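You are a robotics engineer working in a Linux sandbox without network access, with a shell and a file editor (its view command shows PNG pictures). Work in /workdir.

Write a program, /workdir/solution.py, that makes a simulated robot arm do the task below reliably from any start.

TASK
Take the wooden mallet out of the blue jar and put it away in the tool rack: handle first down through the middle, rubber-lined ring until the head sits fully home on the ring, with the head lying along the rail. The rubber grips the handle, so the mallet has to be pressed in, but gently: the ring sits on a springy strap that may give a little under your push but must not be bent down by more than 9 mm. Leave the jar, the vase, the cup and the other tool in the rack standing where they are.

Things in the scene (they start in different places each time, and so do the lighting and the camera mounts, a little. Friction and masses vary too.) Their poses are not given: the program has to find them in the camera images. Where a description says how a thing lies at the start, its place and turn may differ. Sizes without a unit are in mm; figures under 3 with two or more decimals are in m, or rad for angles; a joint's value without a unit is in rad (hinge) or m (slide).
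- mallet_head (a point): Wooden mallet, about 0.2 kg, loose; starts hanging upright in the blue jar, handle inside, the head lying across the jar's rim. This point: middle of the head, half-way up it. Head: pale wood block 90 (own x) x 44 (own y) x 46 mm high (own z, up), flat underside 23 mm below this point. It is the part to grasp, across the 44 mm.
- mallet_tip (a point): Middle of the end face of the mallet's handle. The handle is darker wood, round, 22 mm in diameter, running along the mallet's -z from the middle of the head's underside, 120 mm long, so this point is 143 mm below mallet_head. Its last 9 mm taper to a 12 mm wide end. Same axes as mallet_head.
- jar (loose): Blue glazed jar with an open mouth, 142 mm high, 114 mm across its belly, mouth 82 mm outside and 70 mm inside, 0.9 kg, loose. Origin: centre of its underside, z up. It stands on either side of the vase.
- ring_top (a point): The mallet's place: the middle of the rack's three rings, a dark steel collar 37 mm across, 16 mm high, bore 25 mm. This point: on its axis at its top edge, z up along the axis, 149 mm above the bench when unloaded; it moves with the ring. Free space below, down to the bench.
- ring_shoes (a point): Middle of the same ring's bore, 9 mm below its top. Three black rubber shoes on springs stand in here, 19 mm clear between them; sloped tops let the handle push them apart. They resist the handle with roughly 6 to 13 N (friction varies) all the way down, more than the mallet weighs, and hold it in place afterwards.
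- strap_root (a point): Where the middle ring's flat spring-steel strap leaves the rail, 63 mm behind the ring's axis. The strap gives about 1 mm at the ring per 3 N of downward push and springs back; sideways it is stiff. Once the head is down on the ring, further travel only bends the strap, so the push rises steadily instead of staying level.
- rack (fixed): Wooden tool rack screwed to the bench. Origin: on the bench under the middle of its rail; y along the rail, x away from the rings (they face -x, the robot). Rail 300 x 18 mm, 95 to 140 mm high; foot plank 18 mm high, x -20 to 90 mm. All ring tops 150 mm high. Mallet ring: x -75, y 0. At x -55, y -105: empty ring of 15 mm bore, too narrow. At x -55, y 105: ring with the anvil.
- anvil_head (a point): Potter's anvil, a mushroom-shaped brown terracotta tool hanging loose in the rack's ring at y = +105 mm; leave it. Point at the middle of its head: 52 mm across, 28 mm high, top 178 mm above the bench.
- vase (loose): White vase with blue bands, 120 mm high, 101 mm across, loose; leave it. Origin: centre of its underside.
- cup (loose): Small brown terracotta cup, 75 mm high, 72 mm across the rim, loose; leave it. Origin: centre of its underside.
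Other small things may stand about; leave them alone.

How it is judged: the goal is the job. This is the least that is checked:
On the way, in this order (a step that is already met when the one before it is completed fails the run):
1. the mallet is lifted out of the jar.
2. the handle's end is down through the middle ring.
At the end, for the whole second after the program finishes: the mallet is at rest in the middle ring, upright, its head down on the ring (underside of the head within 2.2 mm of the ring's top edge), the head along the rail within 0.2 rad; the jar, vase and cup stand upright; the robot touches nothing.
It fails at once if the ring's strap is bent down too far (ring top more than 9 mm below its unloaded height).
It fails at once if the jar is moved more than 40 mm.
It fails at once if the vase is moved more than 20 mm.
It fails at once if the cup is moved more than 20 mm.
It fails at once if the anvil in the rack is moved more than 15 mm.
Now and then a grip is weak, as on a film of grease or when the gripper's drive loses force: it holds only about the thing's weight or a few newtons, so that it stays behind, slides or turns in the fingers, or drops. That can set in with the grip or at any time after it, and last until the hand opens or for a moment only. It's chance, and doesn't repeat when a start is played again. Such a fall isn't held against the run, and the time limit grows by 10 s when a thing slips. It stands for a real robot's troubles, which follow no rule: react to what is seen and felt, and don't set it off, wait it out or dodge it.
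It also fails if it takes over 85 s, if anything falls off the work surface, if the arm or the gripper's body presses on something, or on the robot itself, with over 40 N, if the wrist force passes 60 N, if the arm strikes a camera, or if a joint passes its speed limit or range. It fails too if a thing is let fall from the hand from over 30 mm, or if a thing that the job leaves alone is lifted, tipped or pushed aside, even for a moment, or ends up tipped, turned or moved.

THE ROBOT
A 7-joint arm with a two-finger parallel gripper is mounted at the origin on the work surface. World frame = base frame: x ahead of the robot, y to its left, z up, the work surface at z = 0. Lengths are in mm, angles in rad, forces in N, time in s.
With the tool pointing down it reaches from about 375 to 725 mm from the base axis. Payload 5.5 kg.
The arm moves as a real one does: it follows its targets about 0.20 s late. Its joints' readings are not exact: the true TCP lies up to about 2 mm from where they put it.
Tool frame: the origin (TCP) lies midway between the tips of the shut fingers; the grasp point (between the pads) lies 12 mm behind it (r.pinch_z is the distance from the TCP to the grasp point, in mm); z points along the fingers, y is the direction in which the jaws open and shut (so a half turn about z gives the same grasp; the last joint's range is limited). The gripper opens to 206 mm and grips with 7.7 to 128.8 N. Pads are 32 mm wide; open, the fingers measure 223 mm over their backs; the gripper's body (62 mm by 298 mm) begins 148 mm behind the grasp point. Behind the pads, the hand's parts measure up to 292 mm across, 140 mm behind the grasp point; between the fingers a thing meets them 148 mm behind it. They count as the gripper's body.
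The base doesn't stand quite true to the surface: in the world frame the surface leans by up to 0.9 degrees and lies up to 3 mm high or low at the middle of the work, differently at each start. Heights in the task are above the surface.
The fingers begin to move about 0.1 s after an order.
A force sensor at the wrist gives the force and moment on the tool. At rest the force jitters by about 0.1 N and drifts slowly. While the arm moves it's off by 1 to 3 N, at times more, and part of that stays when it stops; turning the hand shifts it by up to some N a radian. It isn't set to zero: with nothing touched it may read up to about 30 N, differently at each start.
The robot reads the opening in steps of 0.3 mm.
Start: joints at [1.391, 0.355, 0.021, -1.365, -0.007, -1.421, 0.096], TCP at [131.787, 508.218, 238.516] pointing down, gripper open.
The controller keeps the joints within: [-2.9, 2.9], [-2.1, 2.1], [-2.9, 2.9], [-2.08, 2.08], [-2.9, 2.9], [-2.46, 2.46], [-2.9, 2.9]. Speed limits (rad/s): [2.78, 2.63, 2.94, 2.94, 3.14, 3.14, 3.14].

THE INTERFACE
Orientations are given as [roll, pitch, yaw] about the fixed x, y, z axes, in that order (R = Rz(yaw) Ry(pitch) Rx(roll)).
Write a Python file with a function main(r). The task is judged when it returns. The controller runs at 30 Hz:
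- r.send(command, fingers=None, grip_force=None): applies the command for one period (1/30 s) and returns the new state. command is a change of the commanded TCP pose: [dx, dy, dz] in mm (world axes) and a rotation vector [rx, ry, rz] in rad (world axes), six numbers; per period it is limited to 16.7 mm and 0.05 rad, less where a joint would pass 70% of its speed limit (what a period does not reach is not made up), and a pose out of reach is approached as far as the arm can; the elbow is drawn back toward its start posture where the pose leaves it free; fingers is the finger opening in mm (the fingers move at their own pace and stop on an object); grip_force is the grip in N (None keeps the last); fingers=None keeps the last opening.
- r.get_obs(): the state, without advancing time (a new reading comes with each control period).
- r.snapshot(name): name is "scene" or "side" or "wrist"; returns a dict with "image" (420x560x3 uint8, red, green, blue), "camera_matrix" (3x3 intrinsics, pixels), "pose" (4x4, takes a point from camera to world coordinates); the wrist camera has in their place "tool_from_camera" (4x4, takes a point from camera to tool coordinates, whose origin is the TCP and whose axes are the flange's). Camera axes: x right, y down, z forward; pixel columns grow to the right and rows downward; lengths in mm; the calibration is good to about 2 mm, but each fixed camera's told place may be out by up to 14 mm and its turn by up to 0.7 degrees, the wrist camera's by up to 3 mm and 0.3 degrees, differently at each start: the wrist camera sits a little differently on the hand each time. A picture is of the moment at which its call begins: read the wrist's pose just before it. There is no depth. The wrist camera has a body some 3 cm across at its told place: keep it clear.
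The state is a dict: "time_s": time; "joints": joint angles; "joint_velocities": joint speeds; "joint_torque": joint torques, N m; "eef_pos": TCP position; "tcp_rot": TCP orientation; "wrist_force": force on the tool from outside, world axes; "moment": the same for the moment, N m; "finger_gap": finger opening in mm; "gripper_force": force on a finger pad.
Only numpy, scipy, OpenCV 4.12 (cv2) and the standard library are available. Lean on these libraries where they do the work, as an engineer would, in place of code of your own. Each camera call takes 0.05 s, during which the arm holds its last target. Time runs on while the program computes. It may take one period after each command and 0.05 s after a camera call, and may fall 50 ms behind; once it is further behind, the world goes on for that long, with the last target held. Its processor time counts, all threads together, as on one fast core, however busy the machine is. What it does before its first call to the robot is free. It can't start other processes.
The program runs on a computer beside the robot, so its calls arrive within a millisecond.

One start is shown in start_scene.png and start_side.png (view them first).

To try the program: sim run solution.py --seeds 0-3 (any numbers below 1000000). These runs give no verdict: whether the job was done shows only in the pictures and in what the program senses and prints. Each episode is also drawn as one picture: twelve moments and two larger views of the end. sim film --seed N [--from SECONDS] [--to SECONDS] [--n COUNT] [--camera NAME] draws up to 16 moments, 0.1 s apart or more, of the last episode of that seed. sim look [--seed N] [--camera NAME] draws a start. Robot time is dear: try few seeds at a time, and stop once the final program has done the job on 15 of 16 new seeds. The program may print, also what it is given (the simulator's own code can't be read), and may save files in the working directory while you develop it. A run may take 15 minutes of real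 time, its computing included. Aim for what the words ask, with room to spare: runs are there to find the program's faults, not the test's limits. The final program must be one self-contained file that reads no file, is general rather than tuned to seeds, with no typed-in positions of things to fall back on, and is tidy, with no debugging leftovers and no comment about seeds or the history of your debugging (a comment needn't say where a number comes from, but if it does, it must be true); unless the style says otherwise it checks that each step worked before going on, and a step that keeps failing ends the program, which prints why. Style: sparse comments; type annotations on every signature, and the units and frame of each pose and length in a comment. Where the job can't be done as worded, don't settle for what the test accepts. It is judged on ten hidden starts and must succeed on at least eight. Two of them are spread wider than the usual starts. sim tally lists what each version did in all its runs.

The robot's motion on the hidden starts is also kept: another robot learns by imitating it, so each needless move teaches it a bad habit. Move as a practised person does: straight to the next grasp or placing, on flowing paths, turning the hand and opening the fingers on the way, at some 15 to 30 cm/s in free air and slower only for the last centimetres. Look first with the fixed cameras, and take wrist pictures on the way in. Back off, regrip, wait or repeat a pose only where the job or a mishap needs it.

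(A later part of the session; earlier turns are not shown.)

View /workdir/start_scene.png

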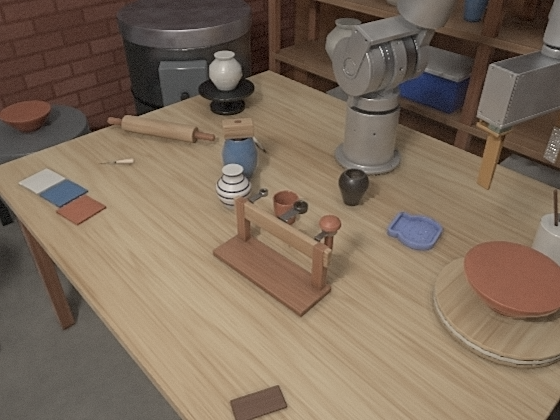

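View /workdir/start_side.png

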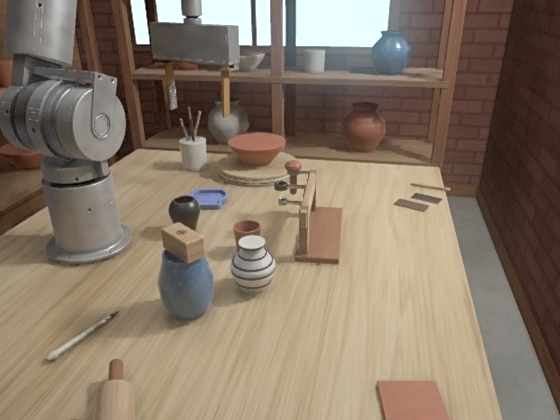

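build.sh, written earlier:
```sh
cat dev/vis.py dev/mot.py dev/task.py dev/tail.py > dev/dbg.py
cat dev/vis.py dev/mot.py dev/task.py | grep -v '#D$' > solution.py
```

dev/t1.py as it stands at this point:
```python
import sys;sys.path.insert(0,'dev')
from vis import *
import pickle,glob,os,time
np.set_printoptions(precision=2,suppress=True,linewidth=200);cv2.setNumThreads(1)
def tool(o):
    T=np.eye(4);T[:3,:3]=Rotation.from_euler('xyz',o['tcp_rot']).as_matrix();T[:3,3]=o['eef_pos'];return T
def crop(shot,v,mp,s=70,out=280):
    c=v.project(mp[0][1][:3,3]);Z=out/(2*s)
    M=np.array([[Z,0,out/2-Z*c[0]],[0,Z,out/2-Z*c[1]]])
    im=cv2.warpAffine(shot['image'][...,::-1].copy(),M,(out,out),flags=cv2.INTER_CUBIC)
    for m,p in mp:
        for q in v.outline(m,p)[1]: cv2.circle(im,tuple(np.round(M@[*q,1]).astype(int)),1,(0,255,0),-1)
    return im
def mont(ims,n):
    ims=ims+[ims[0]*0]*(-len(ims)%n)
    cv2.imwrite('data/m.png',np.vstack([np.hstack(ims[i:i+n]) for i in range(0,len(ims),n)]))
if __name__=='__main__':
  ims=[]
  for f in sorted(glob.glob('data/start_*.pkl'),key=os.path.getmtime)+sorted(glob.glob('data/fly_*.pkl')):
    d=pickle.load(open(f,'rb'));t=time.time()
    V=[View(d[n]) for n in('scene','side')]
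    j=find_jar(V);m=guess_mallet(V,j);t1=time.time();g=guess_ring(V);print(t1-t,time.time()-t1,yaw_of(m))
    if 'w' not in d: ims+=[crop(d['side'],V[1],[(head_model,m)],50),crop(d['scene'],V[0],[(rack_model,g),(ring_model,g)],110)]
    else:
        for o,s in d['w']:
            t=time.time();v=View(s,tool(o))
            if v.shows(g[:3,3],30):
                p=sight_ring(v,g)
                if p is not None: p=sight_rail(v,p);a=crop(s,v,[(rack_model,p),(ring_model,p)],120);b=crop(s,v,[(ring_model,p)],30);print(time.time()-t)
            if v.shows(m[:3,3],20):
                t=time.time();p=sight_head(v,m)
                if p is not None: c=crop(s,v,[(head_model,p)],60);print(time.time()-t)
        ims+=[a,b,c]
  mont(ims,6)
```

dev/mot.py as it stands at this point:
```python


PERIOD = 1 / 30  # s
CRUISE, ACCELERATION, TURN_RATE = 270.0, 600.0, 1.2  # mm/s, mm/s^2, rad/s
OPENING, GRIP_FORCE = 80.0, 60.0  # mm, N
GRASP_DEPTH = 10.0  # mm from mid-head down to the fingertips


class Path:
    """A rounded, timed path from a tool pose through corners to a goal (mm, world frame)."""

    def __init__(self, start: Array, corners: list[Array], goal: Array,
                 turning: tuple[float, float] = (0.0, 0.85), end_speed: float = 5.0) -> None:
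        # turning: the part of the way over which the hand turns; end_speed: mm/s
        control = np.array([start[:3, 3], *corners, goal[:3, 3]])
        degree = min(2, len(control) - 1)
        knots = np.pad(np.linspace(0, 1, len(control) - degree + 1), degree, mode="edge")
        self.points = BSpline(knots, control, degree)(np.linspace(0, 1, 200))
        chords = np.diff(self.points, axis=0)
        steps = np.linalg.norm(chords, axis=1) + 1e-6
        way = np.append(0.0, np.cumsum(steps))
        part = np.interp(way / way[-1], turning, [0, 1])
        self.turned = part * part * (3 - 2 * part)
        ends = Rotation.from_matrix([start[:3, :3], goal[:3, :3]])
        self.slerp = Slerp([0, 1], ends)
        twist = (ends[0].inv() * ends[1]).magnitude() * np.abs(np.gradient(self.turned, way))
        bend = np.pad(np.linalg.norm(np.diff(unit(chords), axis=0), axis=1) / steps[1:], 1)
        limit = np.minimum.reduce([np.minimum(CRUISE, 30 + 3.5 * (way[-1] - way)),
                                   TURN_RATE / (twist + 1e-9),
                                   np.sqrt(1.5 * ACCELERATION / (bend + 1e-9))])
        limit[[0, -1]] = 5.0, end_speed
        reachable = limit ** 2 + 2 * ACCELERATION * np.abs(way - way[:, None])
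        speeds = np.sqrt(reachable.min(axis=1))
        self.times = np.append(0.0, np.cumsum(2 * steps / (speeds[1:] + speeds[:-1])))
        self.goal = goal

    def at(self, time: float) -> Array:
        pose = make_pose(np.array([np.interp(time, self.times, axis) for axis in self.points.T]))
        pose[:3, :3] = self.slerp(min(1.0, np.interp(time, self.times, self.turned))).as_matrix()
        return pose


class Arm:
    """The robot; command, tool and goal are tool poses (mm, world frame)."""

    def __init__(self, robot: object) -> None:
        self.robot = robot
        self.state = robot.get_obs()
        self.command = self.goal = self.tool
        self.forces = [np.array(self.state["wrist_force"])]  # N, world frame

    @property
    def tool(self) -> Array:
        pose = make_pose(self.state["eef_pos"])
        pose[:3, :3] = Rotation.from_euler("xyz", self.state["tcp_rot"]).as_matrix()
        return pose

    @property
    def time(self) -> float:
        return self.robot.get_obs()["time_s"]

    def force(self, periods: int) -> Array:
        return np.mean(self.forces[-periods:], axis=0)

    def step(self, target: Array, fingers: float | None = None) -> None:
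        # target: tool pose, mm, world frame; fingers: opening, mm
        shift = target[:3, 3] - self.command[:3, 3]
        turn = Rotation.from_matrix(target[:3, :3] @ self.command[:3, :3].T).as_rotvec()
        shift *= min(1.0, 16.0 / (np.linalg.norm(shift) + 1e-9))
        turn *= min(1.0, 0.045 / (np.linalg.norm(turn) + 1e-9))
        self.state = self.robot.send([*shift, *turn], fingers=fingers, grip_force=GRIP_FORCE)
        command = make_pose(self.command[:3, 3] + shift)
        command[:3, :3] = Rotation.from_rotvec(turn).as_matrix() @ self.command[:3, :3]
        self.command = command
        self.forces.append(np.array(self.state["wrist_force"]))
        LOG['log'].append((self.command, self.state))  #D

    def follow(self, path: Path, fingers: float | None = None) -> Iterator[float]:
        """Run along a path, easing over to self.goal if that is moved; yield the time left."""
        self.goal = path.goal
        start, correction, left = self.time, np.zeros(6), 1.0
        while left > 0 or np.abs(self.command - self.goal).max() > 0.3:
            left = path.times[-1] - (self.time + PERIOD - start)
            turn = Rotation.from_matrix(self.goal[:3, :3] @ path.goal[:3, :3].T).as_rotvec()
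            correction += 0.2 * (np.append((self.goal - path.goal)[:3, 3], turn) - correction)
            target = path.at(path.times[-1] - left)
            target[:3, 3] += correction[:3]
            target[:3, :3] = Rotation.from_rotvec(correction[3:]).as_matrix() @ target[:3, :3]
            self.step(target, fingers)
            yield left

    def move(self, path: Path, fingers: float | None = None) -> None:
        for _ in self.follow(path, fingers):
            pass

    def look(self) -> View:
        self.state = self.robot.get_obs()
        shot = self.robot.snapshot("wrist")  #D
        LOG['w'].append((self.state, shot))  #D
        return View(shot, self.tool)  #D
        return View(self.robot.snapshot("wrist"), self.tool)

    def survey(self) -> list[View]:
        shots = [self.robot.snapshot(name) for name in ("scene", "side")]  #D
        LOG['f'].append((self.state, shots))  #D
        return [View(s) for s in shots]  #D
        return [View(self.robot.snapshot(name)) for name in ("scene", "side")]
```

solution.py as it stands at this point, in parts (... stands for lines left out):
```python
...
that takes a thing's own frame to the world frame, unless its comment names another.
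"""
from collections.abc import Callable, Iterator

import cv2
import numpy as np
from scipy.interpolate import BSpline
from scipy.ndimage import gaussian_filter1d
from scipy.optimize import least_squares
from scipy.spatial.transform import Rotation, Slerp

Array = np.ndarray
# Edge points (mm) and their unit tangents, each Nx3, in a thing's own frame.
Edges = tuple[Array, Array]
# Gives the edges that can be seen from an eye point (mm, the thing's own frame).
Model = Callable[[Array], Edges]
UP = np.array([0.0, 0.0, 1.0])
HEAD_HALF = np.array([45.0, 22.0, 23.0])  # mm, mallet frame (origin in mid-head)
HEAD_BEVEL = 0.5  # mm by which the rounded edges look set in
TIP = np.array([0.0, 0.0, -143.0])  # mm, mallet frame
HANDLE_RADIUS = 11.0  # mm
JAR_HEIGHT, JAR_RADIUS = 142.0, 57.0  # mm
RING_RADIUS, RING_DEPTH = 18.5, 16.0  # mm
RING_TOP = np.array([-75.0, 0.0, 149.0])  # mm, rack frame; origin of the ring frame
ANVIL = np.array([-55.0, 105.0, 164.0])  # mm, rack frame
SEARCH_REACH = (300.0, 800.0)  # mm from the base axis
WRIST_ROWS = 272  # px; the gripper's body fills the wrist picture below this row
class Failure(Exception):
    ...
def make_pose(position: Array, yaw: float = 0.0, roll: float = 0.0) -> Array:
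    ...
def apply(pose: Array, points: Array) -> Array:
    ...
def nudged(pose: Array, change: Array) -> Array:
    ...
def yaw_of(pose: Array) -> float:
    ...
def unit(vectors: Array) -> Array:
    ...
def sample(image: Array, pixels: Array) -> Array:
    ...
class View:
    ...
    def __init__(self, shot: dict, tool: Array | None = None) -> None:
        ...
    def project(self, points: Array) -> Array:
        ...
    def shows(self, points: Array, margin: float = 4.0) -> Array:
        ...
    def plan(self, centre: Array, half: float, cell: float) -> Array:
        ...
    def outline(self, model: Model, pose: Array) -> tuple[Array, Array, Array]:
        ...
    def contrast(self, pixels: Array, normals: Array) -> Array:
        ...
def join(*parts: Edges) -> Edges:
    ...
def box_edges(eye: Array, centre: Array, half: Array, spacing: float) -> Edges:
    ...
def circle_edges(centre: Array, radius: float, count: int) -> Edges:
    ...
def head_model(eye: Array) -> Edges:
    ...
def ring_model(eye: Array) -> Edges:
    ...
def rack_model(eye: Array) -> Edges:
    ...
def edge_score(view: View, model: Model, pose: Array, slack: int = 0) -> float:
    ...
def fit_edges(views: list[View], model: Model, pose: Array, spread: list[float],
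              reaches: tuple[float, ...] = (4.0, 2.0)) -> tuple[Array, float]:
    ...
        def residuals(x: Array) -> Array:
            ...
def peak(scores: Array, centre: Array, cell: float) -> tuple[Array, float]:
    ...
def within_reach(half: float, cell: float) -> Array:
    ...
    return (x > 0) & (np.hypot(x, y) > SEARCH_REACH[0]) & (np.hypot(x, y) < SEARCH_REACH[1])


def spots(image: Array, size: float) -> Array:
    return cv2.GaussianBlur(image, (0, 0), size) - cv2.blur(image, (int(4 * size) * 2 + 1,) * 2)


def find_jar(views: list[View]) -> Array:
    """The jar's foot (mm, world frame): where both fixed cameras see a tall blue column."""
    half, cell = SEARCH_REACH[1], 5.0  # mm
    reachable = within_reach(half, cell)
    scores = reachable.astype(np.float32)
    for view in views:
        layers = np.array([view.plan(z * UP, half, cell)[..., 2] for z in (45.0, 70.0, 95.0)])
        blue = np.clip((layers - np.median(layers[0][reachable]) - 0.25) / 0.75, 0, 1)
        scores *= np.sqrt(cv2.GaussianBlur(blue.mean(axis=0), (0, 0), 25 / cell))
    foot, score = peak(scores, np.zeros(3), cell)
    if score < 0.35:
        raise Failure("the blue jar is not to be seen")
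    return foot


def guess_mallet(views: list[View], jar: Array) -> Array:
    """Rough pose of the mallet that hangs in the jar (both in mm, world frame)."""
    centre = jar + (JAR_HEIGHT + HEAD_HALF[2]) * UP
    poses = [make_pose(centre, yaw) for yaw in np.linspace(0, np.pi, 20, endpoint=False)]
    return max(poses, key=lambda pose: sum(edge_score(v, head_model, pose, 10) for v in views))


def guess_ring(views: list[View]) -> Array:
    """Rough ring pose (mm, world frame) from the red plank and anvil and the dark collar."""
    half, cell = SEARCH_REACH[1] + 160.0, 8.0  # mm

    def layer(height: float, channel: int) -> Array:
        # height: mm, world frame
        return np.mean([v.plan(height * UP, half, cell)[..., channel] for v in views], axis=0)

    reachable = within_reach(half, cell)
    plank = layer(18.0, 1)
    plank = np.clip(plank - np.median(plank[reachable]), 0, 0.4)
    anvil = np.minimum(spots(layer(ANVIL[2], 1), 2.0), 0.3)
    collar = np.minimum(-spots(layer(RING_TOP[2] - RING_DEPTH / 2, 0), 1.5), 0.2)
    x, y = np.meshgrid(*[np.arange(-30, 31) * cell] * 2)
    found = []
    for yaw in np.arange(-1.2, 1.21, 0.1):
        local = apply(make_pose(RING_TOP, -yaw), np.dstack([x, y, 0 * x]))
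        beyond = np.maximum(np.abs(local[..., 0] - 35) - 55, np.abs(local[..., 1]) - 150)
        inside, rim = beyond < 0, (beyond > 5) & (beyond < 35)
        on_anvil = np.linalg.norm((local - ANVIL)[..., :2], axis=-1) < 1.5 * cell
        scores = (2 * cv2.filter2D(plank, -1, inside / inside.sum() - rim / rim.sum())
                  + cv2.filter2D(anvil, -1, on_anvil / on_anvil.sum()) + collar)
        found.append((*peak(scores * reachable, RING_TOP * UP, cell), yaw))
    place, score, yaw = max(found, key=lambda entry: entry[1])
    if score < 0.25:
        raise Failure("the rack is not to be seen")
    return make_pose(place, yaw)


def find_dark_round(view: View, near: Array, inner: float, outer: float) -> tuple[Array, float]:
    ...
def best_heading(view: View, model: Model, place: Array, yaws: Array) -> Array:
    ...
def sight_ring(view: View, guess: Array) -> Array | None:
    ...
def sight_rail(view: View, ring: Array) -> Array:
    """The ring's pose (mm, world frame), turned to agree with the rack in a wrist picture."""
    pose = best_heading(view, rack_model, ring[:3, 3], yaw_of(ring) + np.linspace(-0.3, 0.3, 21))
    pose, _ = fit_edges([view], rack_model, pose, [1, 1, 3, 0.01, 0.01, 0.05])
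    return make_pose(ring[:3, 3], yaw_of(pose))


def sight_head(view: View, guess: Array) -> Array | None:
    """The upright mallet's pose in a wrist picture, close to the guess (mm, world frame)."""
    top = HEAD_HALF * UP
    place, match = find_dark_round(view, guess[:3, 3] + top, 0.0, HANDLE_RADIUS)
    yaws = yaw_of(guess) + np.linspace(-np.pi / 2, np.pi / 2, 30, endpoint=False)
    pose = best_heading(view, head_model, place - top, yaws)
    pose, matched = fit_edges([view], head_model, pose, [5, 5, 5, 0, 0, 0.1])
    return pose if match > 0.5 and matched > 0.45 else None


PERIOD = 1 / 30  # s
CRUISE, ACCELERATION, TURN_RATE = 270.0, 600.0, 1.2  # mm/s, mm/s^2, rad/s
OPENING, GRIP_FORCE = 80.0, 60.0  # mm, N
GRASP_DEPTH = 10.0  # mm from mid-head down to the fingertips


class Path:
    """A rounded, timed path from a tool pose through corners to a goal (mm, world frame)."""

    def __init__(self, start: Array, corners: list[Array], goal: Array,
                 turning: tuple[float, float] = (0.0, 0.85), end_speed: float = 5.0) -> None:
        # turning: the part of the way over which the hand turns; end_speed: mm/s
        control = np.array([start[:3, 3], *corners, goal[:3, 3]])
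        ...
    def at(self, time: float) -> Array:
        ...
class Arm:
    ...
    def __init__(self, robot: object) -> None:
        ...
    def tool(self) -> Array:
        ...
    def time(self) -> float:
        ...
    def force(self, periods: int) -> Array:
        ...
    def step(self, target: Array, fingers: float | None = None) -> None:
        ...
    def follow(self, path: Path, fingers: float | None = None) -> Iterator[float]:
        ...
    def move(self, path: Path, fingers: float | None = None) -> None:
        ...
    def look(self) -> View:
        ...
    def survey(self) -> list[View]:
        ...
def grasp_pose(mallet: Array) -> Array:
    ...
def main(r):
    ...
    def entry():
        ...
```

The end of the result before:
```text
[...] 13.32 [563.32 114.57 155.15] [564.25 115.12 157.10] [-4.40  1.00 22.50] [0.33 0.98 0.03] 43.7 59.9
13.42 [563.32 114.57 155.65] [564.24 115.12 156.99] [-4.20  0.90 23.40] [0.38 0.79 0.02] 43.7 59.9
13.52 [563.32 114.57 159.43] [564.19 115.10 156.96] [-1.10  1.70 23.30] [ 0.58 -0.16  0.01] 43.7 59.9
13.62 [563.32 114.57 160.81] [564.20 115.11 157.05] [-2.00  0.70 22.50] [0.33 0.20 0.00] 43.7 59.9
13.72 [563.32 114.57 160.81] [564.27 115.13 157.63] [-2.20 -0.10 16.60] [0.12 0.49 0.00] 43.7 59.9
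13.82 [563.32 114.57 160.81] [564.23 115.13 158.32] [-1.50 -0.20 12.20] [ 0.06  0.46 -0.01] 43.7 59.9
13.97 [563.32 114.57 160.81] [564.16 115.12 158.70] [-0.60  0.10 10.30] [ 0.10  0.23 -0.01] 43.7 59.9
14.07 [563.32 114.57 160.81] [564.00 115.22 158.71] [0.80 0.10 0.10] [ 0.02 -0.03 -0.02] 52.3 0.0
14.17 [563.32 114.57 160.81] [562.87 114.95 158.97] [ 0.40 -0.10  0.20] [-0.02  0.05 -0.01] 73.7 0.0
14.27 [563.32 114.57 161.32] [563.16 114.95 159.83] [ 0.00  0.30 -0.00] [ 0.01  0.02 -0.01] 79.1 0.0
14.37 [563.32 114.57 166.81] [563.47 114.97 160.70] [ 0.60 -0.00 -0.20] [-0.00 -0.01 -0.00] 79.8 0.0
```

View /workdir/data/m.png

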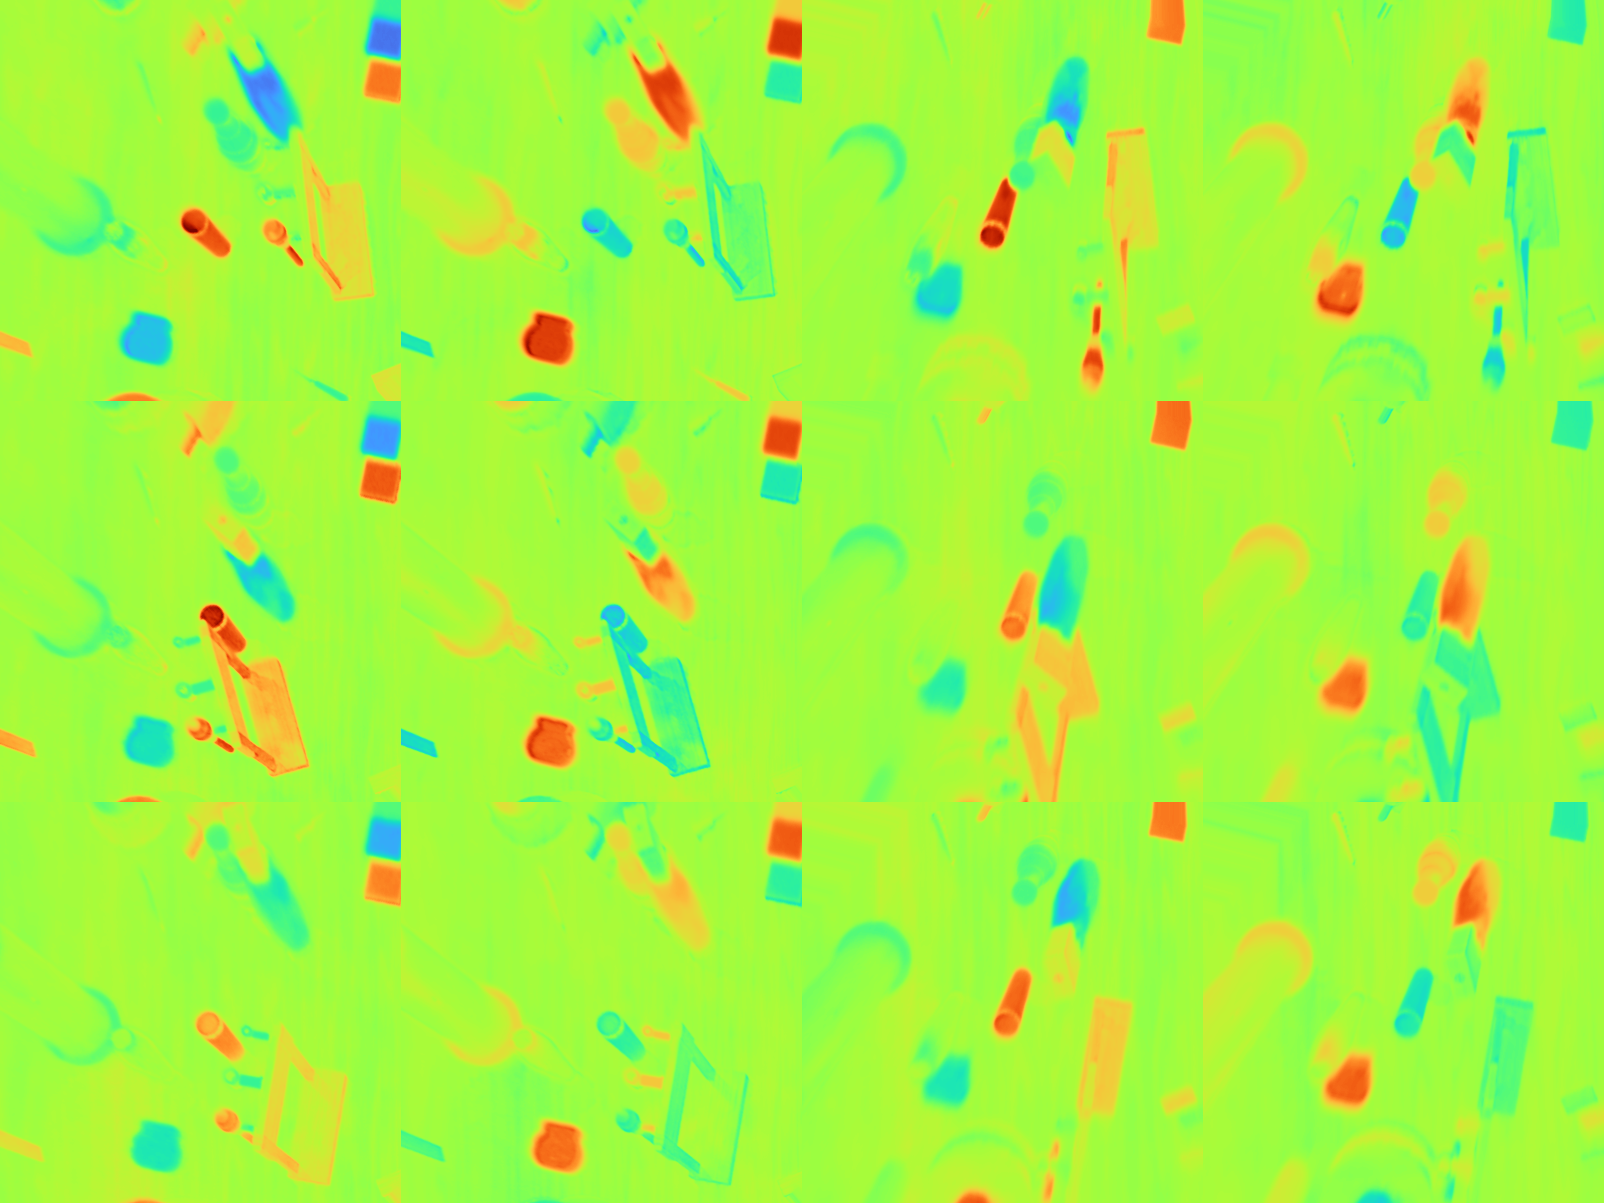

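```bash
cd /workdir; python3 - <<'E'
s=open('dev/vis.py').read()
a=s.index("def find_jar");b=s.index('def guess_ring')
s=s[:a]+'''def guess_mallet(views: list[View]) -> Array:
    """Rough mallet pose (mm, world frame): a block on a column that both cameras see blue."""
    half, cell = SEARCH_REACH[1], 8.0  # mm
    reachable = within_reach(half, cell)
    layers = []
    for view in views:
        for height in (35.0, 70.0, 105.0):
            redness = view.plan(height * UP, half, cell)[..., 1]
            blue = np.clip((np.median(redness[reachable]) - redness) / 0.6, 0.05, 1)
            layers.append(np.log(cv2.GaussianBlur(blue, (0, 0), 22 / cell)))
    scores = np.exp(np.mean(layers, axis=0)) * reachable
    summits = (scores == cv2.dilate(scores, np.ones((15, 15)))) & (scores > 0.6 * scores.max())
    if scores.max() < 0.15:
        raise Failure("the blue jar is not to be seen")
    found = []
    for row, column in np.argwhere(summits):
        centre = np.array([column * cell - half, row * cell - half, JAR_HEIGHT + HEAD_HALF[2]])
        for yaw in np.linspace(0, np.pi, 18, endpoint=False):
            pose = make_pose(centre, yaw)
            outlined = np.prod([edge_score(view, head_model, pose, 10) for view in views])
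            found.append((outlined * np.sqrt(scores[row, column]), pose))
        print("jar", centre, scores[row, column], max(f[0] for f in found[-18:]))  #D
    return max(found, key=lambda entry: entry[0])[1]


'''+s[b:]
a=s.index("def sight_head")
s=s[:a]+'''def sight_head(view: View, guess: Array) -> Array | None:
    """The upright mallet's pose in a wrist picture, close to the guess (mm, world frame)."""
    top = HEAD_HALF * UP
    place, match = find_dark_round(view, guess[:3, 3] + top, 0.0, HANDLE_RADIUS)
    yaws = yaw_of(guess) + np.linspace(-np.pi / 2, np.pi / 2, 30, endpoint=False)
    pose = best_heading(view, head_model, place - top, yaws)
    pose, matched = fit_edges([view], head_model, pose, [5, 5, 5, 0, 0, 0.1])
    print("  head", pose[:3, 3], round(yaw_of(pose), 3), round(match, 2), round(matched, 2), is_plain_wood(view, pose))  #D
    return pose if match > 0.5 and matched > 0.5 and is_plain_wood(view, pose) else None


def is_plain_wood(view: View, mallet: Array) -> bool:
    """Whether the head's top has one even colour at this pose (mm, world frame)."""
    face = np.array([[x, y, HEAD_HALF[2]] for x in (-36, -20, 20, 36) for y in (-14, 0, 14)])
    points = apply(mallet, face)
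    points = points[view.shows(points)]
    return len(points) >= 6 and np.ptp(sample(view.colour, view.project(points)[None])[..., 2]) < 0.4
'''
s=s.replace("from scipy.ndimage import gaussian_filter1d\n","")
open('dev/vis.py','w').write(s)
s=open('dev/t1.py').read().replace("j=find_jar(V);m=guess_mallet(V,j)","m=guess_mallet(V)");open('dev/t1.py','w').write(s)
s=open('dev/mot.py').read()
s=s.replace("OPENING, GRIP_FORCE = 80.0, 60.0  # mm, N","OPENING = 80.0  # mm\nSOFT_GRIP, FIRM_GRIP, HARD_GRIP = 8.0, 55.0, 120.0  # N")
s=s.replace("grip_force=GRIP_FORCE","grip_force=self.grip").replace("        self.forces = [","        self.grip = FIRM_GRIP\n        self.looked = 0.0\n        self.forces = [")
s=s.replace("        self.state = self.robot.get_obs()\n        shot","        self.state = self.robot.get_obs()\n        self.looked = self.state[\"time_s\"]\n        shot")
s=s.replace("    def look(self)","    def look_due(self, interval: float) -> bool:\n        return self.time - self.looked >= interval\n\n    def look(self)")
open('dev/mot.py','w').write(s)
E
python3 dev/t1.py | grep -e jar -e rack -e head
cat > dev/task.py <<'E'


class Mishap(Exception):
    """The mallet slipped in the fingers or would not go in."""


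def level_distance(a: Array, b: Array) -> float:
    # a, b: mm, world frame
    return float(np.linalg.norm((a - b)[:2]))


def at_height(point: Array, height: float) -> Array:
    # point and height: mm, world frame
    return np.append(point[:2], height)


def grasp_pose(mallet: Array) -> Array:
    # mallet and the returned tool pose: mm, world frame
    return make_pose(mallet[:3, 3] - GRASP_DEPTH * UP, yaw_of(mallet), np.pi)


class Job:
    """mallet, hanging and ring are poses in the world frame, held in the tool frame (mm)."""

    def __init__(self, robot: object) -> None:
        self.arm = Arm(robot)
        views = self.arm.survey()
        mallet = guess_mallet(views)
        # Of the two equal grasps, take the one from which the wrist turns least to the rack.
        lowest = np.arctan2(mallet[1, 3], mallet[0, 3]) - 0.6
        yaw = lowest + (yaw_of(mallet) - lowest) % np.pi
        self.mallet = self.hanging = make_pose(mallet[:3, 3], yaw)
        self.ring = guess_ring(views)
        self.ring_seen = False
        self.held = np.eye(4)
        self.free_force = np.zeros(3)  # N, world frame, with the mallet held in free air

    def depth(self, tool: Array) -> float:
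        """How far the handle's end is below the ring's top (mm) at a world tool pose."""
        return float(self.ring[2, 3] - apply(tool @ self.held, TIP)[2])

    def entry_pose(self) -> Array:
        """Tool pose (mm, world frame) that holds the handle's end just over the ring."""
        pose = make_pose(np.zeros(3), yaw_of(self.ring) + np.pi / 2, np.pi)
        pose[:3, 3] = self.ring[:3, 3] + 9 * UP - apply(pose @ self.held, TIP)
        return pose

    def spot_head(self) -> bool:
        seen = sight_head(self.arm.look(), self.mallet)
        if seen is not None:
            self.mallet = seen
        return seen is not None

    def reach(self) -> None:
        """Swing over the rack and down onto the head, sighting both on the way."""
        arm = self.arm
        start, above = arm.command[:3, 3], self.mallet[:3, 3] + 95 * UP
        via = at_height(560 * unit(unit(start[:2]) + unit(above[:2])), above[2])
        corners = [via, above + 90 * unit(via - above), above, above - 60 * UP]
        seen = False
        for left in arm.follow(Path(arm.command, corners, grasp_pose(self.mallet)), OPENING):
            eye = apply(arm.tool, np.array([50.0, 0.0, 0.0]))
            if level_distance(arm.tool[:3, 3], self.mallet[:3, 3]) < 55:
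                if left > 0.25 and arm.look_due(0.2) and self.spot_head():
                    seen, arm.goal = True, grasp_pose(self.mallet)
            elif level_distance(eye, self.ring[:3, 3]) < 190 and arm.look_due(0.45):
                view = arm.look()
                ring = sight_ring(view, self.ring) if view.shows(self.ring[:3, 3], 40) else None
                if ring is not None:
                    self.ring, self.ring_seen = sight_rail(view, ring), True
        if not seen:
            self.reach_again()

    def reach_again(self) -> None:
        """Look at the jar from above and come down onto the head."""
        arm = self.arm
        self.mallet = self.hanging
        above = grasp_pose(self.mallet)
        above[2, 3] += 60
        arm.move(Path(arm.command, [at_height(above[:3, 3], max(above[2, 3], arm.command[2, 3]))], above), OPENING)
        if not self.spot_head():
            raise Failure("the mallet is not hanging in the jar")
        arm.move(Path(arm.command, [self.mallet[:3, 3] + 40 * UP], grasp_pose(self.mallet)))

    def grasp(self) -> None:
        """Shut softly once the arm has stopped sinking, so the head is not forced down."""
        arm = self.arm
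        arm.hold(lambda: abs(arm.tool[2, 3] - arm.command[2, 3]) < 4, 0.3)
        target = arm.command.copy()
        target[2, 3] = max(target[2, 3], arm.tool[2, 3] - 1.5)
        arm.grip = SOFT_GRIP
        arm.step(target, 0.0)
        arm.hold(lambda: arm.state["finger_gap"] < 2 * HEAD_HALF[1] + 1.5, 1.5)
        arm.grip = FIRM_GRIP
        arm.hold(lambda: arm.state["gripper_force"] > 2 * SOFT_GRIP, 0.2)
        view = arm.look()
        seen = sight_head(view, self.mallet)
        if seen is None or abs(arm.state["finger_gap"] - 2 * HEAD_HALF[1]) > 3:
            raise Mishap("the fingers did not shut on the head")
        self.mallet = make_pose(seen[:3, 3], yaw_of(view.tool))
        self.held = np.linalg.inv(view.tool) @ self.mallet
        self.held[:3, 3] = self.head_in_hand(view)
        print("grasped", arm.time, self.held[:3, 3])  #D

    def head_in_hand(self, view: View) -> Array:
        """The middle of the held head (mm, tool frame)."""
        pose, _ = fit_edges([view], head_model, view.tool @ self.held, [5, 2, 5, 0, 0, 0.01], (6.0, 2.0))
        print("  held", round(self.arm.time, 2), apply(np.linalg.inv(view.tool), pose[:3, 3]) - self.held[:3, 3], round(_, 2))  #D
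        return apply(np.linalg.inv(view.tool), pose[:3, 3])

    def check_grip(self, view: View | None) -> None:
        if self.arm.state["finger_gap"] < 2 * HEAD_HALF[1] - 4:
            raise Mishap("the mallet slid out of the fingers")
        if view is not None:
            head = self.head_in_hand(view)
            if np.any(np.abs(head - self.held[:3, 3]) > [2.0, 3.0, 5.0]):
                self.held[:3, 3] = head
                raise Mishap("the mallet moved in the fingers")

    def carry(self) -> None:
        """Lift the handle clear of the jar and bring it over the ring, camera first."""
        arm = self.arm
        start, goal = arm.command[:3, 3], self.entry_pose()
        first, last = at_height(start, goal[2, 3] + 35), goal[:3, 3] + 30 * UP
        corners = [start + 110 * UP, first, first + 90 * unit(last - first), last]
        for _ in arm.follow(Path(arm.command, corners, goal, (0.15, 0.75), 20.0)):
            ahead = apply(np.linalg.inv(arm.tool), self.ring[:3, 3])
            in_sight = ahead[0] > 55 and np.hypot(*ahead[:2]) < 160
            view = arm.look() if arm.look_due(0.2 if in_sight else 0.45) else None
            self.check_grip(view)
            ring = sight_ring(view, self.ring) if view and in_sight else None
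            if ring is not None:
                if not self.ring_seen:
                    self.ring, self.ring_seen = sight_rail(view, ring), True
                elif level_distance(ring[:3, 3], self.ring[:3, 3]) < 12:
                    self.ring[:3, 3] += 0.7 * (ring - self.ring)[:3, 3]
                arm.goal = self.entry_pose()
        if not self.ring_seen:
            raise Mishap("the wrist camera did not find the ring")
        self.free_force = arm.force(10)
        print("entry", arm.time, arm.command[:3, 3]); LOG['entry'] = arm.time; LOG['zero'] = self.free_force  #D

    def press(self, entered: bool) -> None:
        """Push the handle down, giving way sideways, until the level push starts to rise."""
        arm = self.arm
        sliding: list[float] = []  # N
        before = arm.time - PERIOD
        while True:
            force = arm.force(2) - self.free_force
            depth = self.depth(arm.tool)
            if not entered and force[2] > 4:
                print("  contact depth", depth)  #D
                entered = True
                self.ring[2, 3] += np.clip(SHOE_DEPTH - depth, -6, 6)
            if 30 < depth < HANDLE_LENGTH - 6:
                sliding.append(force[2])
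            level = np.median(sliding[-20:]) if sliding else MOST_FRICTION
            if depth > HANDLE_LENGTH - 6 and force[2] > level + 3.5:
                print("  seat depth", depth, level, arm.time); LOG['seat'] = arm.time  #D
                return
            if force[2] > MOST_PUSH or np.hypot(*force[:2]) > 25 or depth > HANDLE_LENGTH + 12:
                raise Mishap("the handle did not slide home")
            self.check_grip(arm.look() if arm.look_due(0.5) else None)
            speed = np.interp(self.depth(arm.command), [0, 10, 22, 36, 94, 119], [25, 15, 15, 80, 80, 5])
            sideways = np.clip(force[:2] - np.clip(force[:2], -1.5, 1.5), -8, 8)  # mm/s
            now = arm.time
            target = arm.command.copy()
            target[:3, 3] += np.append(sideways, -speed) * min(now - before, 0.09)
            before = now
            arm.step(target)

    def ease_off(self) -> None:
        """Let the strap come back up, so that it cannot flick the mallet."""
        arm = self.arm
        target = arm.command.copy()
        target[2, 3] = arm.tool[2, 3] + 1.0 + max(0.0, (arm.force(2) - self.free_force)[2]) / 6
        arm.step(target)
        arm.hold(lambda: (arm.force(2) - self.free_force)[2] < 6, 0.6)

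    def release(self, opening: float) -> None:
        # opening: mm
        self.arm.step(self.arm.command, opening)
        if not self.arm.hold(lambda: self.arm.state["finger_gap"] > 2 * HEAD_HALF[1] + 3, 1.5):
            raise Failure("the fingers do not open")

    def hang_back(self) -> None:
        """Hang the mallet in the jar again, where it rights itself for a fresh grip."""
        arm = self.arm
        goal = self.hanging @ np.linalg.inv(self.held)
        goal[2, 3] += 3
        start, end = arm.command[:3, 3], goal[:3, 3]
        corners = []
        if level_distance(start, end) > 15:
            height = end[2] + HANDLE_LENGTH + 50
            first, last = at_height(start, height), at_height(end, height)
            corners = [(start + first) / 2, first, (first + last) / 2, last, end + 110 * UP]
        arm.move(Path(arm.command, corners, goal, (0.15, 0.75)))
        self.release(OPENING)
        self.mallet = self.hanging
        if self.spot_head():
            arm.move(Path(arm.command, [], grasp_pose(self.mallet)))
        else:
            self.reach_again()

    def withdraw(self) -> None:
        arm = self.arm
        self.release(OPENING)
        clear = arm.command.copy()
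        clear[2, 3] += 65
        arm.move(Path(arm.command, [], clear))
        home = make_pose(self.ring[:3, 3] + HEAD_HALF * UP, yaw_of(self.ring) + np.pi / 2)
        seen = sight_head(arm.look(), home)
        print("final", None if seen is None else ((seen - home)[:3, 3], yaw_of(seen) - yaw_of(home)))  #D
        if seen is None or np.linalg.norm((seen - home)[:3, 3]) > 10:
            raise Failure("the mallet is not seen at home in the ring")

    def run(self) -> None:
        arm = self.arm
        self.reach()
        in_ring = False
        for _ in range(5):
            try:
                self.grasp()
                if not in_ring:
                    self.hanging = self.mallet
                    self.carry()
                self.press(in_ring)
                self.ease_off()
                self.check_grip(arm.look())
                self.withdraw()
                return
            except Mishap as mishap:
                print(f"{mishap}: gripping again")
                print("MISHAP", arm.time, arm.tool[:3, 3], self.depth(arm.tool))  #D
                arm.grip = HARD_GRIP
                in_ring = (level_distance(arm.tool[:3, 3], self.ring[:3, 3]) < 20
                           and self.depth(arm.tool) > 25)
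                if arm.state["finger_gap"] < 2 * HEAD_HALF[1] - 4:
                    self.reach_again()
                elif in_ring:
                    self.ease_off()
                    self.release(OPENING)
                    self.mallet = arm.tool @ self.held
                    self.spot_head()
                    arm.move(Path(arm.command, [], grasp_pose(self.mallet)))
                else:
                    self.hang_back()
        raise Failure("the mallet keeps slipping or sticking")


def main(r: object) -> None:
    cv2.setNumThreads(1)
    try:
        Job(r).run()
        print("The mallet is home in the ring.")
    except Failure as failure:
        print(f"Stopped: {failure}.")
E
python3 - <<'E'
s=open('/workdir/dev/mot.py').read()
s=s.replace("    def look_due",'''    def hold(self, done: Callable[[], bool], timeout: float) -> bool:
        end = self.time + timeout
        while not done() and self.time < end:
            self.step(self.command)
        return done()

    def look_due''')
s=s.replace("GRASP_DEPTH =","HANDLE_LENGTH = 120.0  # mm\nSHOE_DEPTH = 10.0  # mm of handle in the ring when the shoes are first felt\nMOST_FRICTION, MOST_PUSH = 13.0, 22.0  # N\nGRASP_DEPTH =")
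open('/workdir/dev/mot.py','w').write(s)
s=open('/workdir/dev/tail.py').read()
s+='''        if 'seat' in LOG:
            t=np.array([o['time_s'] for c,o in LOG['log']]);F=np.array([o['wrist_force'] for c,o in LOG['log']])-LOG['zero']
            a=(t>LOG['entry'])&(t<LOG['seat']-1);b=t>=LOG['seat']-1
            print('SUM grasp %.1f entry %.1f seat %.1f lat %.1f'%(np.abs(F[t<LOG['entry']]).max(),F[a,2].max(),F[b,2].max(),np.abs(F[a|b,:2]).max()),'shift',(LOG['log'][np.argmax(b)][0]-LOG['log'][np.argmax(a)][0])[:2,3],'q7',np.abs([o['joints'][6] for c,o in LOG['log']]).max().round(2))
'''
open('/workdir/dev/tail.py','w').write(s)
E
sh dev/build.sh; sim run dev/dbg.py --seeds 1,3,5,11
```

```text
jar [ 448. -216.  165.] 0.6746643 0.2870270713011509
rack [560.  96. 149.] 0.3000000000000014 0.9540390968322754
jar [544. -72. 165.] 0.69004846 0.275193536272454
rack [608. 144. 149.] -0.29999999999999916 1.060778260231018
jar [ 432. -104.  165.] 0.8205644 0.3278534613165804
rack [584. 160. 149.] 0.1000000000000012 0.792637050151825
jar [ 576. -264.  165.] 0.78752047 0.23457885701809494
rack [568. 136. 149.] -0.29999999999999916 0.9233946204185486
jar [ 568. -256.  165.] 0.8292591 0.2952836924748341
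rack [608.  80. 149.] -0.19999999999999907 0.8468603491783142
jar [ 400. -248.  165.] 0.48272932 0.2588930120558185
rack [504. 152. 149.] -0.19999999999999907 0.9457957744598389
jar [ 640. -240.  165.] 0.810444 0.29030619700740984
rack [544. 152. 149.] -0.09999999999999898 0.8057472109794617
jar [ 600. -224.  165.] 0.79770344 0.3575011193272787
rack [576.  88. 149.] 1.1102230246251565e-15 0.9415872693061829
jar [ 584. -256.  165.] 0.5532857 0.22948883293657388
rack [544. 248. 149.] 0.2000000000000013 0.699428379535675
jar [464. -32. 165.] 0.5862443 0.2394300773320087
rack [544. 144. 149.] 0.2000000000000013 0.9102131128311157
jar [552. -40. 165.] 0.68517214 0.2973937863240317
rack [440. 288. 149.] -0.19999999999999907 0.8005123734474182
jar [ 496. -176.  165.] 0.3048516 0.16370602549023375
jar [256. 336. 165.] 0.2658575 0.04204053566919685
rack [504.  88. 149.] -0.19999999999999907 0.9741926789283752
jar [552. -40. 165.] 0.68517214 0.2973937863240317
rack [440. 288. 149.] -0.19999999999999907 0.8005123734474182
  head [556.69 -49.77 161.4 ] 0.683 0.85 0.63 True
  head [555.92 -48.74 160.25] 0.687 0.83 0.74 True
  head [555.19 -49.15 165.03] 0.726 0.85 0.71 True
jar [544. -72. 165.] 0.69004846 0.275193536272454
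rack [608. 144. 149.] -0.29999999999999916 1.060778260231018
  head [563.48 -86.71 163.09] 0.127 0.86 0.86 True
  head [562.39 -85.26 167.74] 0.14 0.86 0.91 True
  head [561.63 -85.66 167.31] 0.141 0.85 0.78 True
jar [ 584. -256.  165.] 0.5532857 0.22948883293657388
rack [544. 248. 149.] 0.2000000000000013 0.699428379535675
  head [ 585.99 -239.65  164.82] 1.319 0.89 0.87 True
  head [ 587.28 -238.95  161.81] 1.332 0.81 0.9 True
jar [ 496. -176.  165.] 0.3048516 0.16370602549023375
jar [256. 336. 165.] 0.2658575 0.04204053566919685
rack [504.  88. 149.] -0.19999999999999907 0.9741926789283752
  head [ 499.68 -178.77  164.66] 0.898 0.81 0.77 True
  head [ 499.34 -178.62  166.62] 0.853 0.79 0.67 True
  head [ 498.33 -179.12  169.66] 0.846 0.73 0.92 True
seed 1: ran (20.14 s, 0.14 s of it while the program computed)
  peaks (forces smoothed over 0.04 s; joint_speed as a share of its limit): {'wrist_N': 21.64, 'joint_speed': 0.22}
  printed:
    jar [ 448. -216.  165.] 0.6746643 0.2870270713011509
    rack [560.  96. 149.] 0.3000000000000014 0.9540390968322754
      ring [552.92  89.07 149.  ] 0.89 0.69 [-45.99  68.38 369.98] 1.24
      rail [552.55  89.4  142.79] 0.2684668709862061 0.6359223300970874
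      ring [551.7   89.89 149.  ] 0.82 0.8 [-55.5  -62.12 368.83] 1.23
      rail [553.27  90.23 139.61] 0.27331180945830674 0.7007874015748031
      head [ 433.95 -222.13  171.14] 1.225 0.67 0.91 True
      head [ 433.37 -222.73  166.85] 1.222 0.88 0.91 True
      head [ 433.36 -222.57  165.41] 1.212 0.86 0.89 True
      head [ 430.74 -222.17  162.9 ] 1.219 0.7 0.81 True
      held 5.09 [ 0.19  0.01 -0.67] 0.85
    grasped 5.0917 [-1.38 -2.96 -7.52]
      held 5.54 [ 0.04 -0.    0.05] 0.85
      held 5.99 [-0.49  0.01  1.62] 0.79
      held 6.44 [-1.6   0.    3.87] 0.76
      held 6.89 [-1.16  0.14  2.63] 0.78
      held 7.11 [-1.28  0.13  2.91] 0.74
      ring [554.09  86.87 149.  ] 0.85 0.86 [-60.27 -30.01 435.51] 1.84
      held 7.56 [ 0.44  0.13 -1.64] 0.83
    entry 7.725 [555.41  90.13 293.48]
      held 8.07 [ 0.45  0.16 -1.64] 0.88
      held 8.59 [ 0.43  0.15 -1.39] 0.89
      held 9.11 [ 0.5   0.12 -1.68] 0.9
      contact depth 14.669429696568926
      held 9.62 [ 0.37  0.1  -1.51] 0.88
      held 10.14 [ 0.41  0.04 -1.77] 0.83
      held 10.66 [ 0.5   0.07 -2.04] 0.86
      held 11.18 [ 0.27  0.12 -1.01] 0.81
      held 11.69 [-2.56 -0.12  6.53] 0.6
    the mallet moved in the fingers: gripping again
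    MISHAP 11.6917 [556.03  90.12 163.73] 122.60237068458633
      head [554.83  87.53 171.71] 1.828 0.6 0.76 True
      head [513.39 109.2  175.79] 3.024 0.52 0.36 True
    the fingers did not shut on the head: gripping again
    MISHAP 13.0917 [555.43  87.92 165.02] 121.31895465505508
      head [552.28  88.31 174.69] 1.831 0.6 0.84 True
      head [595.54  96.12 181.34] 1.86 0.54 0.37 False
    the fingers did not shut on the head: gripping again
    MISHAP 13.8917 [552.46  88.68 165.45] 120.88421208034907
      head [520.15  48.84 170.51] 1.168 0.5 0.52 False
      head [592.86  92.18 170.69] 1.881 0.53 0.36 False
    the fingers did not shut on the head: gripping again
    MISHAP 16.1583 [551.55  84.88 159.33] 127.01576728113264
      head [574.65 105.42 158.76] 1.147 0.53 0.33 False
      head [572.29 103.63 159.38] 1.119 0.62 0.36 False
    the fingers did not shut on the head: gripping again
    MISHAP 18.425 [551.81  81.18 152.55] 133.8023580433314
      head [573.15 102.63 155.  ] 1.106 0.63 0.36 False
    Stopped: the mallet keeps slipping or sticking.
    log 1165694
seed 3: ran (15.27 s, 0.17 s of it while the program computed)
  peaks (forces smoothed over 0.04 s; joint_speed as a share of its limit): {'wrist_N': 18.33, 'joint_speed': 0.23}
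  printed:
    jar [ 432. -104.  165.] 0.8205644 0.3278534613165804
    rack [584. 160. 149.] 0.1000000000000012 0.792637050151825
      ring [570.31 164.82 149.  ] 0.57 0.86 [-97.49  16.33 368.17] 1.38
      rail [569.57 165.38 144.92] 0.054513232503959175 0.675
      head [ 414.29 -108.28  165.11] 1.334 0.94 0.87 True
      head [ 414.5 -108.2  164.8] 1.356 0.95 0.83 True
      head [ 414.03 -108.29  162.91] 1.361 0.94 0.79 True
      head [ 413.1  -108.79  160.64] 1.343 0.77 0.78 True
      held 4.72 [ 0.44  0.02 -1.08] 0.69
    grasped 4.7167 [-1.88 -1.37 -7.95]
      held 5.17 [-0.29  0.08  0.67] 0.82
      held 5.62 [-0.69  0.09  1.98] 0.83
      held 6.07 [-0.3   0.13  0.8 ] 0.79
      held 6.48 [0.1  0.18 0.09] 0.76
      ring [569.11 165.03 149.  ] 0.69 0.91 [-76.48 -62.93 433.39] 1.6
      held 6.7 [ 0.09  0.13 -0.37] 0.83
      ring [568.93 164.25 149.  ] 0.8 0.94 [-50.79 -14.11 432.02] 1.62
      held 7.18 [-0.74  0.21  2.42] 0.78
    entry 7.25 [570.08 166.83 293.05]
      held 7.7 [-0.61  0.2   1.88] 0.81
      held 8.22 [-0.5   0.2   1.74] 0.75
      contact depth 8.550925830213345
      held 8.73 [-0.52  0.22  1.85] 0.76
      held 9.25 [-0.6   0.16  2.17] 0.82
      held 9.77 [-0.65  0.14  2.15] 0.79
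      held 10.28 [-0.76  0.1   2.4 ] 0.82
      held 10.8 [-0.84  0.12  2.61] 0.81
      held 11.32 [-0.91  0.12  2.81] 0.81
      held 11.83 [-0.72  0.16  2.31] 0.79
      seat depth 123.85670620742292 10.60630477369999 12.2667
      held 12.95 [-0.79  0.19  2.31] 0.83
      head [569.04 163.33 167.18] 1.621 0.93 0.84 True
    final (array([-0.05, -1.13, -6.27]), -0.004760460194652927)
    The mallet is home in the ring.
    log 1144317
    SUM grasp 27.4 entry 16.5 seat 16.3 lat 6.2 shift [-3.18 -0.85] q7 1.58
seed 5: ran (15.47 s, 0.16 s of it while the program computed)
  peaks (forces smoothed over 0.04 s; joint_speed as a share of its limit): {'wrist_N': 20.17, 'joint_speed': 0.24}
  printed:
    jar [ 568. -256.  165.] 0.8292591 0.2952836924748341
    rack [608.  80. 149.] -0.19999999999999907 0.8468603491783142
      ring [623.61  73.95 149.  ] 0.85 0.66 [-69.47  61.17 370.39] 1.11
      rail [623.    74.34 142.74] -0.12723749532712433 0.6796116504854369
      ring [623.84  72.68 149.  ] 0.86 0.51 [-49.37 -60.95 371.11] 1.06
      rail [621.73  73.32 144.35] -0.1328828995824487 0.6917293233082706
      head [ 569.44 -249.9   158.08] 1.058 0.8 0.79 True
      head [ 569.89 -249.8   158.44] 1.057 0.85 0.8 True
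      head [ 569.53 -250.41  154.62] 1.053 0.81 0.74 True
      head [ 569.81 -250.24  157.36] 1.065 0.55 0.83 True
      held 5.31 [ 0.03 -0.01 -0.14] 0.75
    grasped 5.3083 [ -1.04  -0.15 -11.66]
      held 5.76 [ 0.2   0.02 -0.43] 0.75
      held 6.24 [-0.28 -0.    0.95] 0.81
      held 6.69 [ 0.42  0.05 -1.1 ] 0.69
      held 7.14 [-0.7   0.04  2.34] 0.74
      ring [623.73  71.41 149.  ] 0.87 0.57 [-14.39 -78.22 430.91] 1.41
      held 7.36 [-0.42  0.11  1.44] 0.72
      ring [622.76  71.93 149.  ] 0.84 0.66 [ -7.66 -24.14 430.98] 1.43
      held 7.81 [-0.57  0.08  1.81] 0.72
    entry 7.9083 [623.16  73.07 289.34]
      held 8.32 [ 0.75  0.12 -1.84] 0.78
      held 8.84 [-0.76  0.05  2.33] 0.75
      contact depth 12.315207769345989
      held 9.36 [-1.05  0.07  2.93] 0.75
      held 9.88 [-1.36  0.08  3.76] 0.64
      held 10.39 [-1.72  0.22  5.07] 0.65
    the mallet moved in the fingers: gripping again
    MISHAP 10.3917 [622.91  73.46 240.07] 43.02691738574197
      head [618.37  72.46 246.02] 1.402 0.57 0.74 True
      head [593.53  68.52 238.19] 0.764 0.54 0.49 True
    the fingers did not shut on the head: gripping again
    MISHAP 11.425 [617.56  72.77 236.49] 46.60202300999899
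      head [613.85  73.34 246.78] 1.392 0.53 0.71 True
      head [658.14 111.94 247.9 ] 1.588 0.52 0.36 False
    the fingers did not shut on the head: gripping again
    MISHAP 12.2917 [614.18  73.69 237.47] 45.63091042319391
      head [613.52  74.66 249.8 ] 1.396 0.56 0.72 True
      head [590.53  71.93 244.14] 0.775 0.53 0.4 True
    the fingers did not shut on the head: gripping again
    MISHAP 12.9917 [614.1   74.55 239.82] 43.27790233539059
      head [613.1   74.19 248.72] 1.403 0.69 0.75 True
      head [589.53  72.52 246.79] 0.81 0.52 0.37 True
    the fingers did not shut on the head: gripping again
    MISHAP 13.7583 [613.35  75.05 241.29] 41.8039500073734
      head [613.88  74.19 248.47] 1.404 0.73 0.72 True
    Stopped: the mallet keeps slipping or sticking.
    log 1183732
seed 11: ran (16.39 s, 0.14 s of it while the program computed)
  peaks (forces smoothed over 0.04 s; joint_speed as a share of its limit): {'wrist_N': 18.27, 'joint_speed': 0.22}
  printed:
    jar [552. -40. 165.] 0.68517214 0.2973937863240317
    rack [440. 288. 149.] -0.19999999999999907 0.8005123734474182
      ring [441.92 284.3  149.  ] 0.86 0.57 [  6.97  83.63 366.63] 1.01
      rail [439.65 284.74 141.93] -0.28215518823259916 0.7157894736842105
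      ring [440.91 281.2  149.  ] 0.84 0.57 [ 90.76 -26.44 370.19] 0.85
      rail [436.56 282.38 142.96] -0.28500095428687355 0.7570621468926554
      head [545.21 -13.94 162.99] -0.58 0.57 0.45 True
      head [554.79 -48.14 155.59] 0.683 0.84 0.79 True
      head [554.   -46.54 156.06] 0.669 0.86 0.78 True
      head [553.46 -46.51 155.92] 0.654 0.71 0.83 True
      held 4.56 [ 0.28 -0.04 -1.06] 0.81
    grasped 4.5583 [ -0.82   0.17 -10.28]
      held 5.01 [ 0.3  -0.08 -0.59] 0.79
      held 5.49 [ 0.53 -0.08 -0.95] 0.76
      held 5.94 [ 0.46 -0.2  -0.92] 0.9
      held 6.39 [ 1.1  -0.07 -2.91] 0.79
      held 6.61 [ 1.1  -0.01 -2.51] 0.81
      ring [439.92 285.01 149.  ] 0.87 0.51 [ 58.5  -45.92 431.28] 1.28
      held 7.06 [ 0.47 -0.24 -0.85] 0.9
    entry 7.225 [439.97 284.66 290.72]
      held 7.58 [ 0.77 -0.13 -1.75] 0.83
      held 8.09 [ 0.71 -0.17 -1.29] 0.81
      held 8.61 [ 0.67 -0.18 -1.75] 0.82
      contact depth 15.001315853180586
      held 9.12 [ 0.77 -0.13 -1.69] 0.81
      held 9.64 [ 0.68 -0.19 -1.52] 0.76
      held 10.16 [ 0.66 -0.22 -1.47] 0.79
      held 10.68 [ 0.57 -0.16 -1.24] 0.83
      held 11.19 [ 0.43 -0.16 -0.64] 0.85
      held 11.71 [ 0.24 -0.19 -0.23] 0.89
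      held 12.22 [ 0.39 -0.25 -0.98] 0.93
      held 12.74 [ 0.29 -0.24 -0.91] 0.96
      held 13.26 [ 0.37 -0.15 -0.65] 0.89
      seat depth 127.86185150310945 9.797364890840264 13.3917
      held 14.07 [ 0.27 -0.18 -0.75] 0.89
      head [437.32 284.2  162.31] 1.272 0.93 0.86 True
    final (array([-2.89,  0.33, -4.69]), -0.013295688673146344)
    The mallet is home in the ring.
    log 1142899
    SUM grasp 27.5 entry 17.3 seat 14.9 lat 8.5 shift [-5.  0.] q7 0.88
seed 1 drawn, picture: /workdir/pics/film_23_1.png
seed 3 drawn, picture: /workdir/pics/film_23_3.png
seed 5 drawn, picture: /workdir/pics/film_23_5.png
seed 11 drawn, picture: /workdir/pics/film_23_11.png
4 run
```

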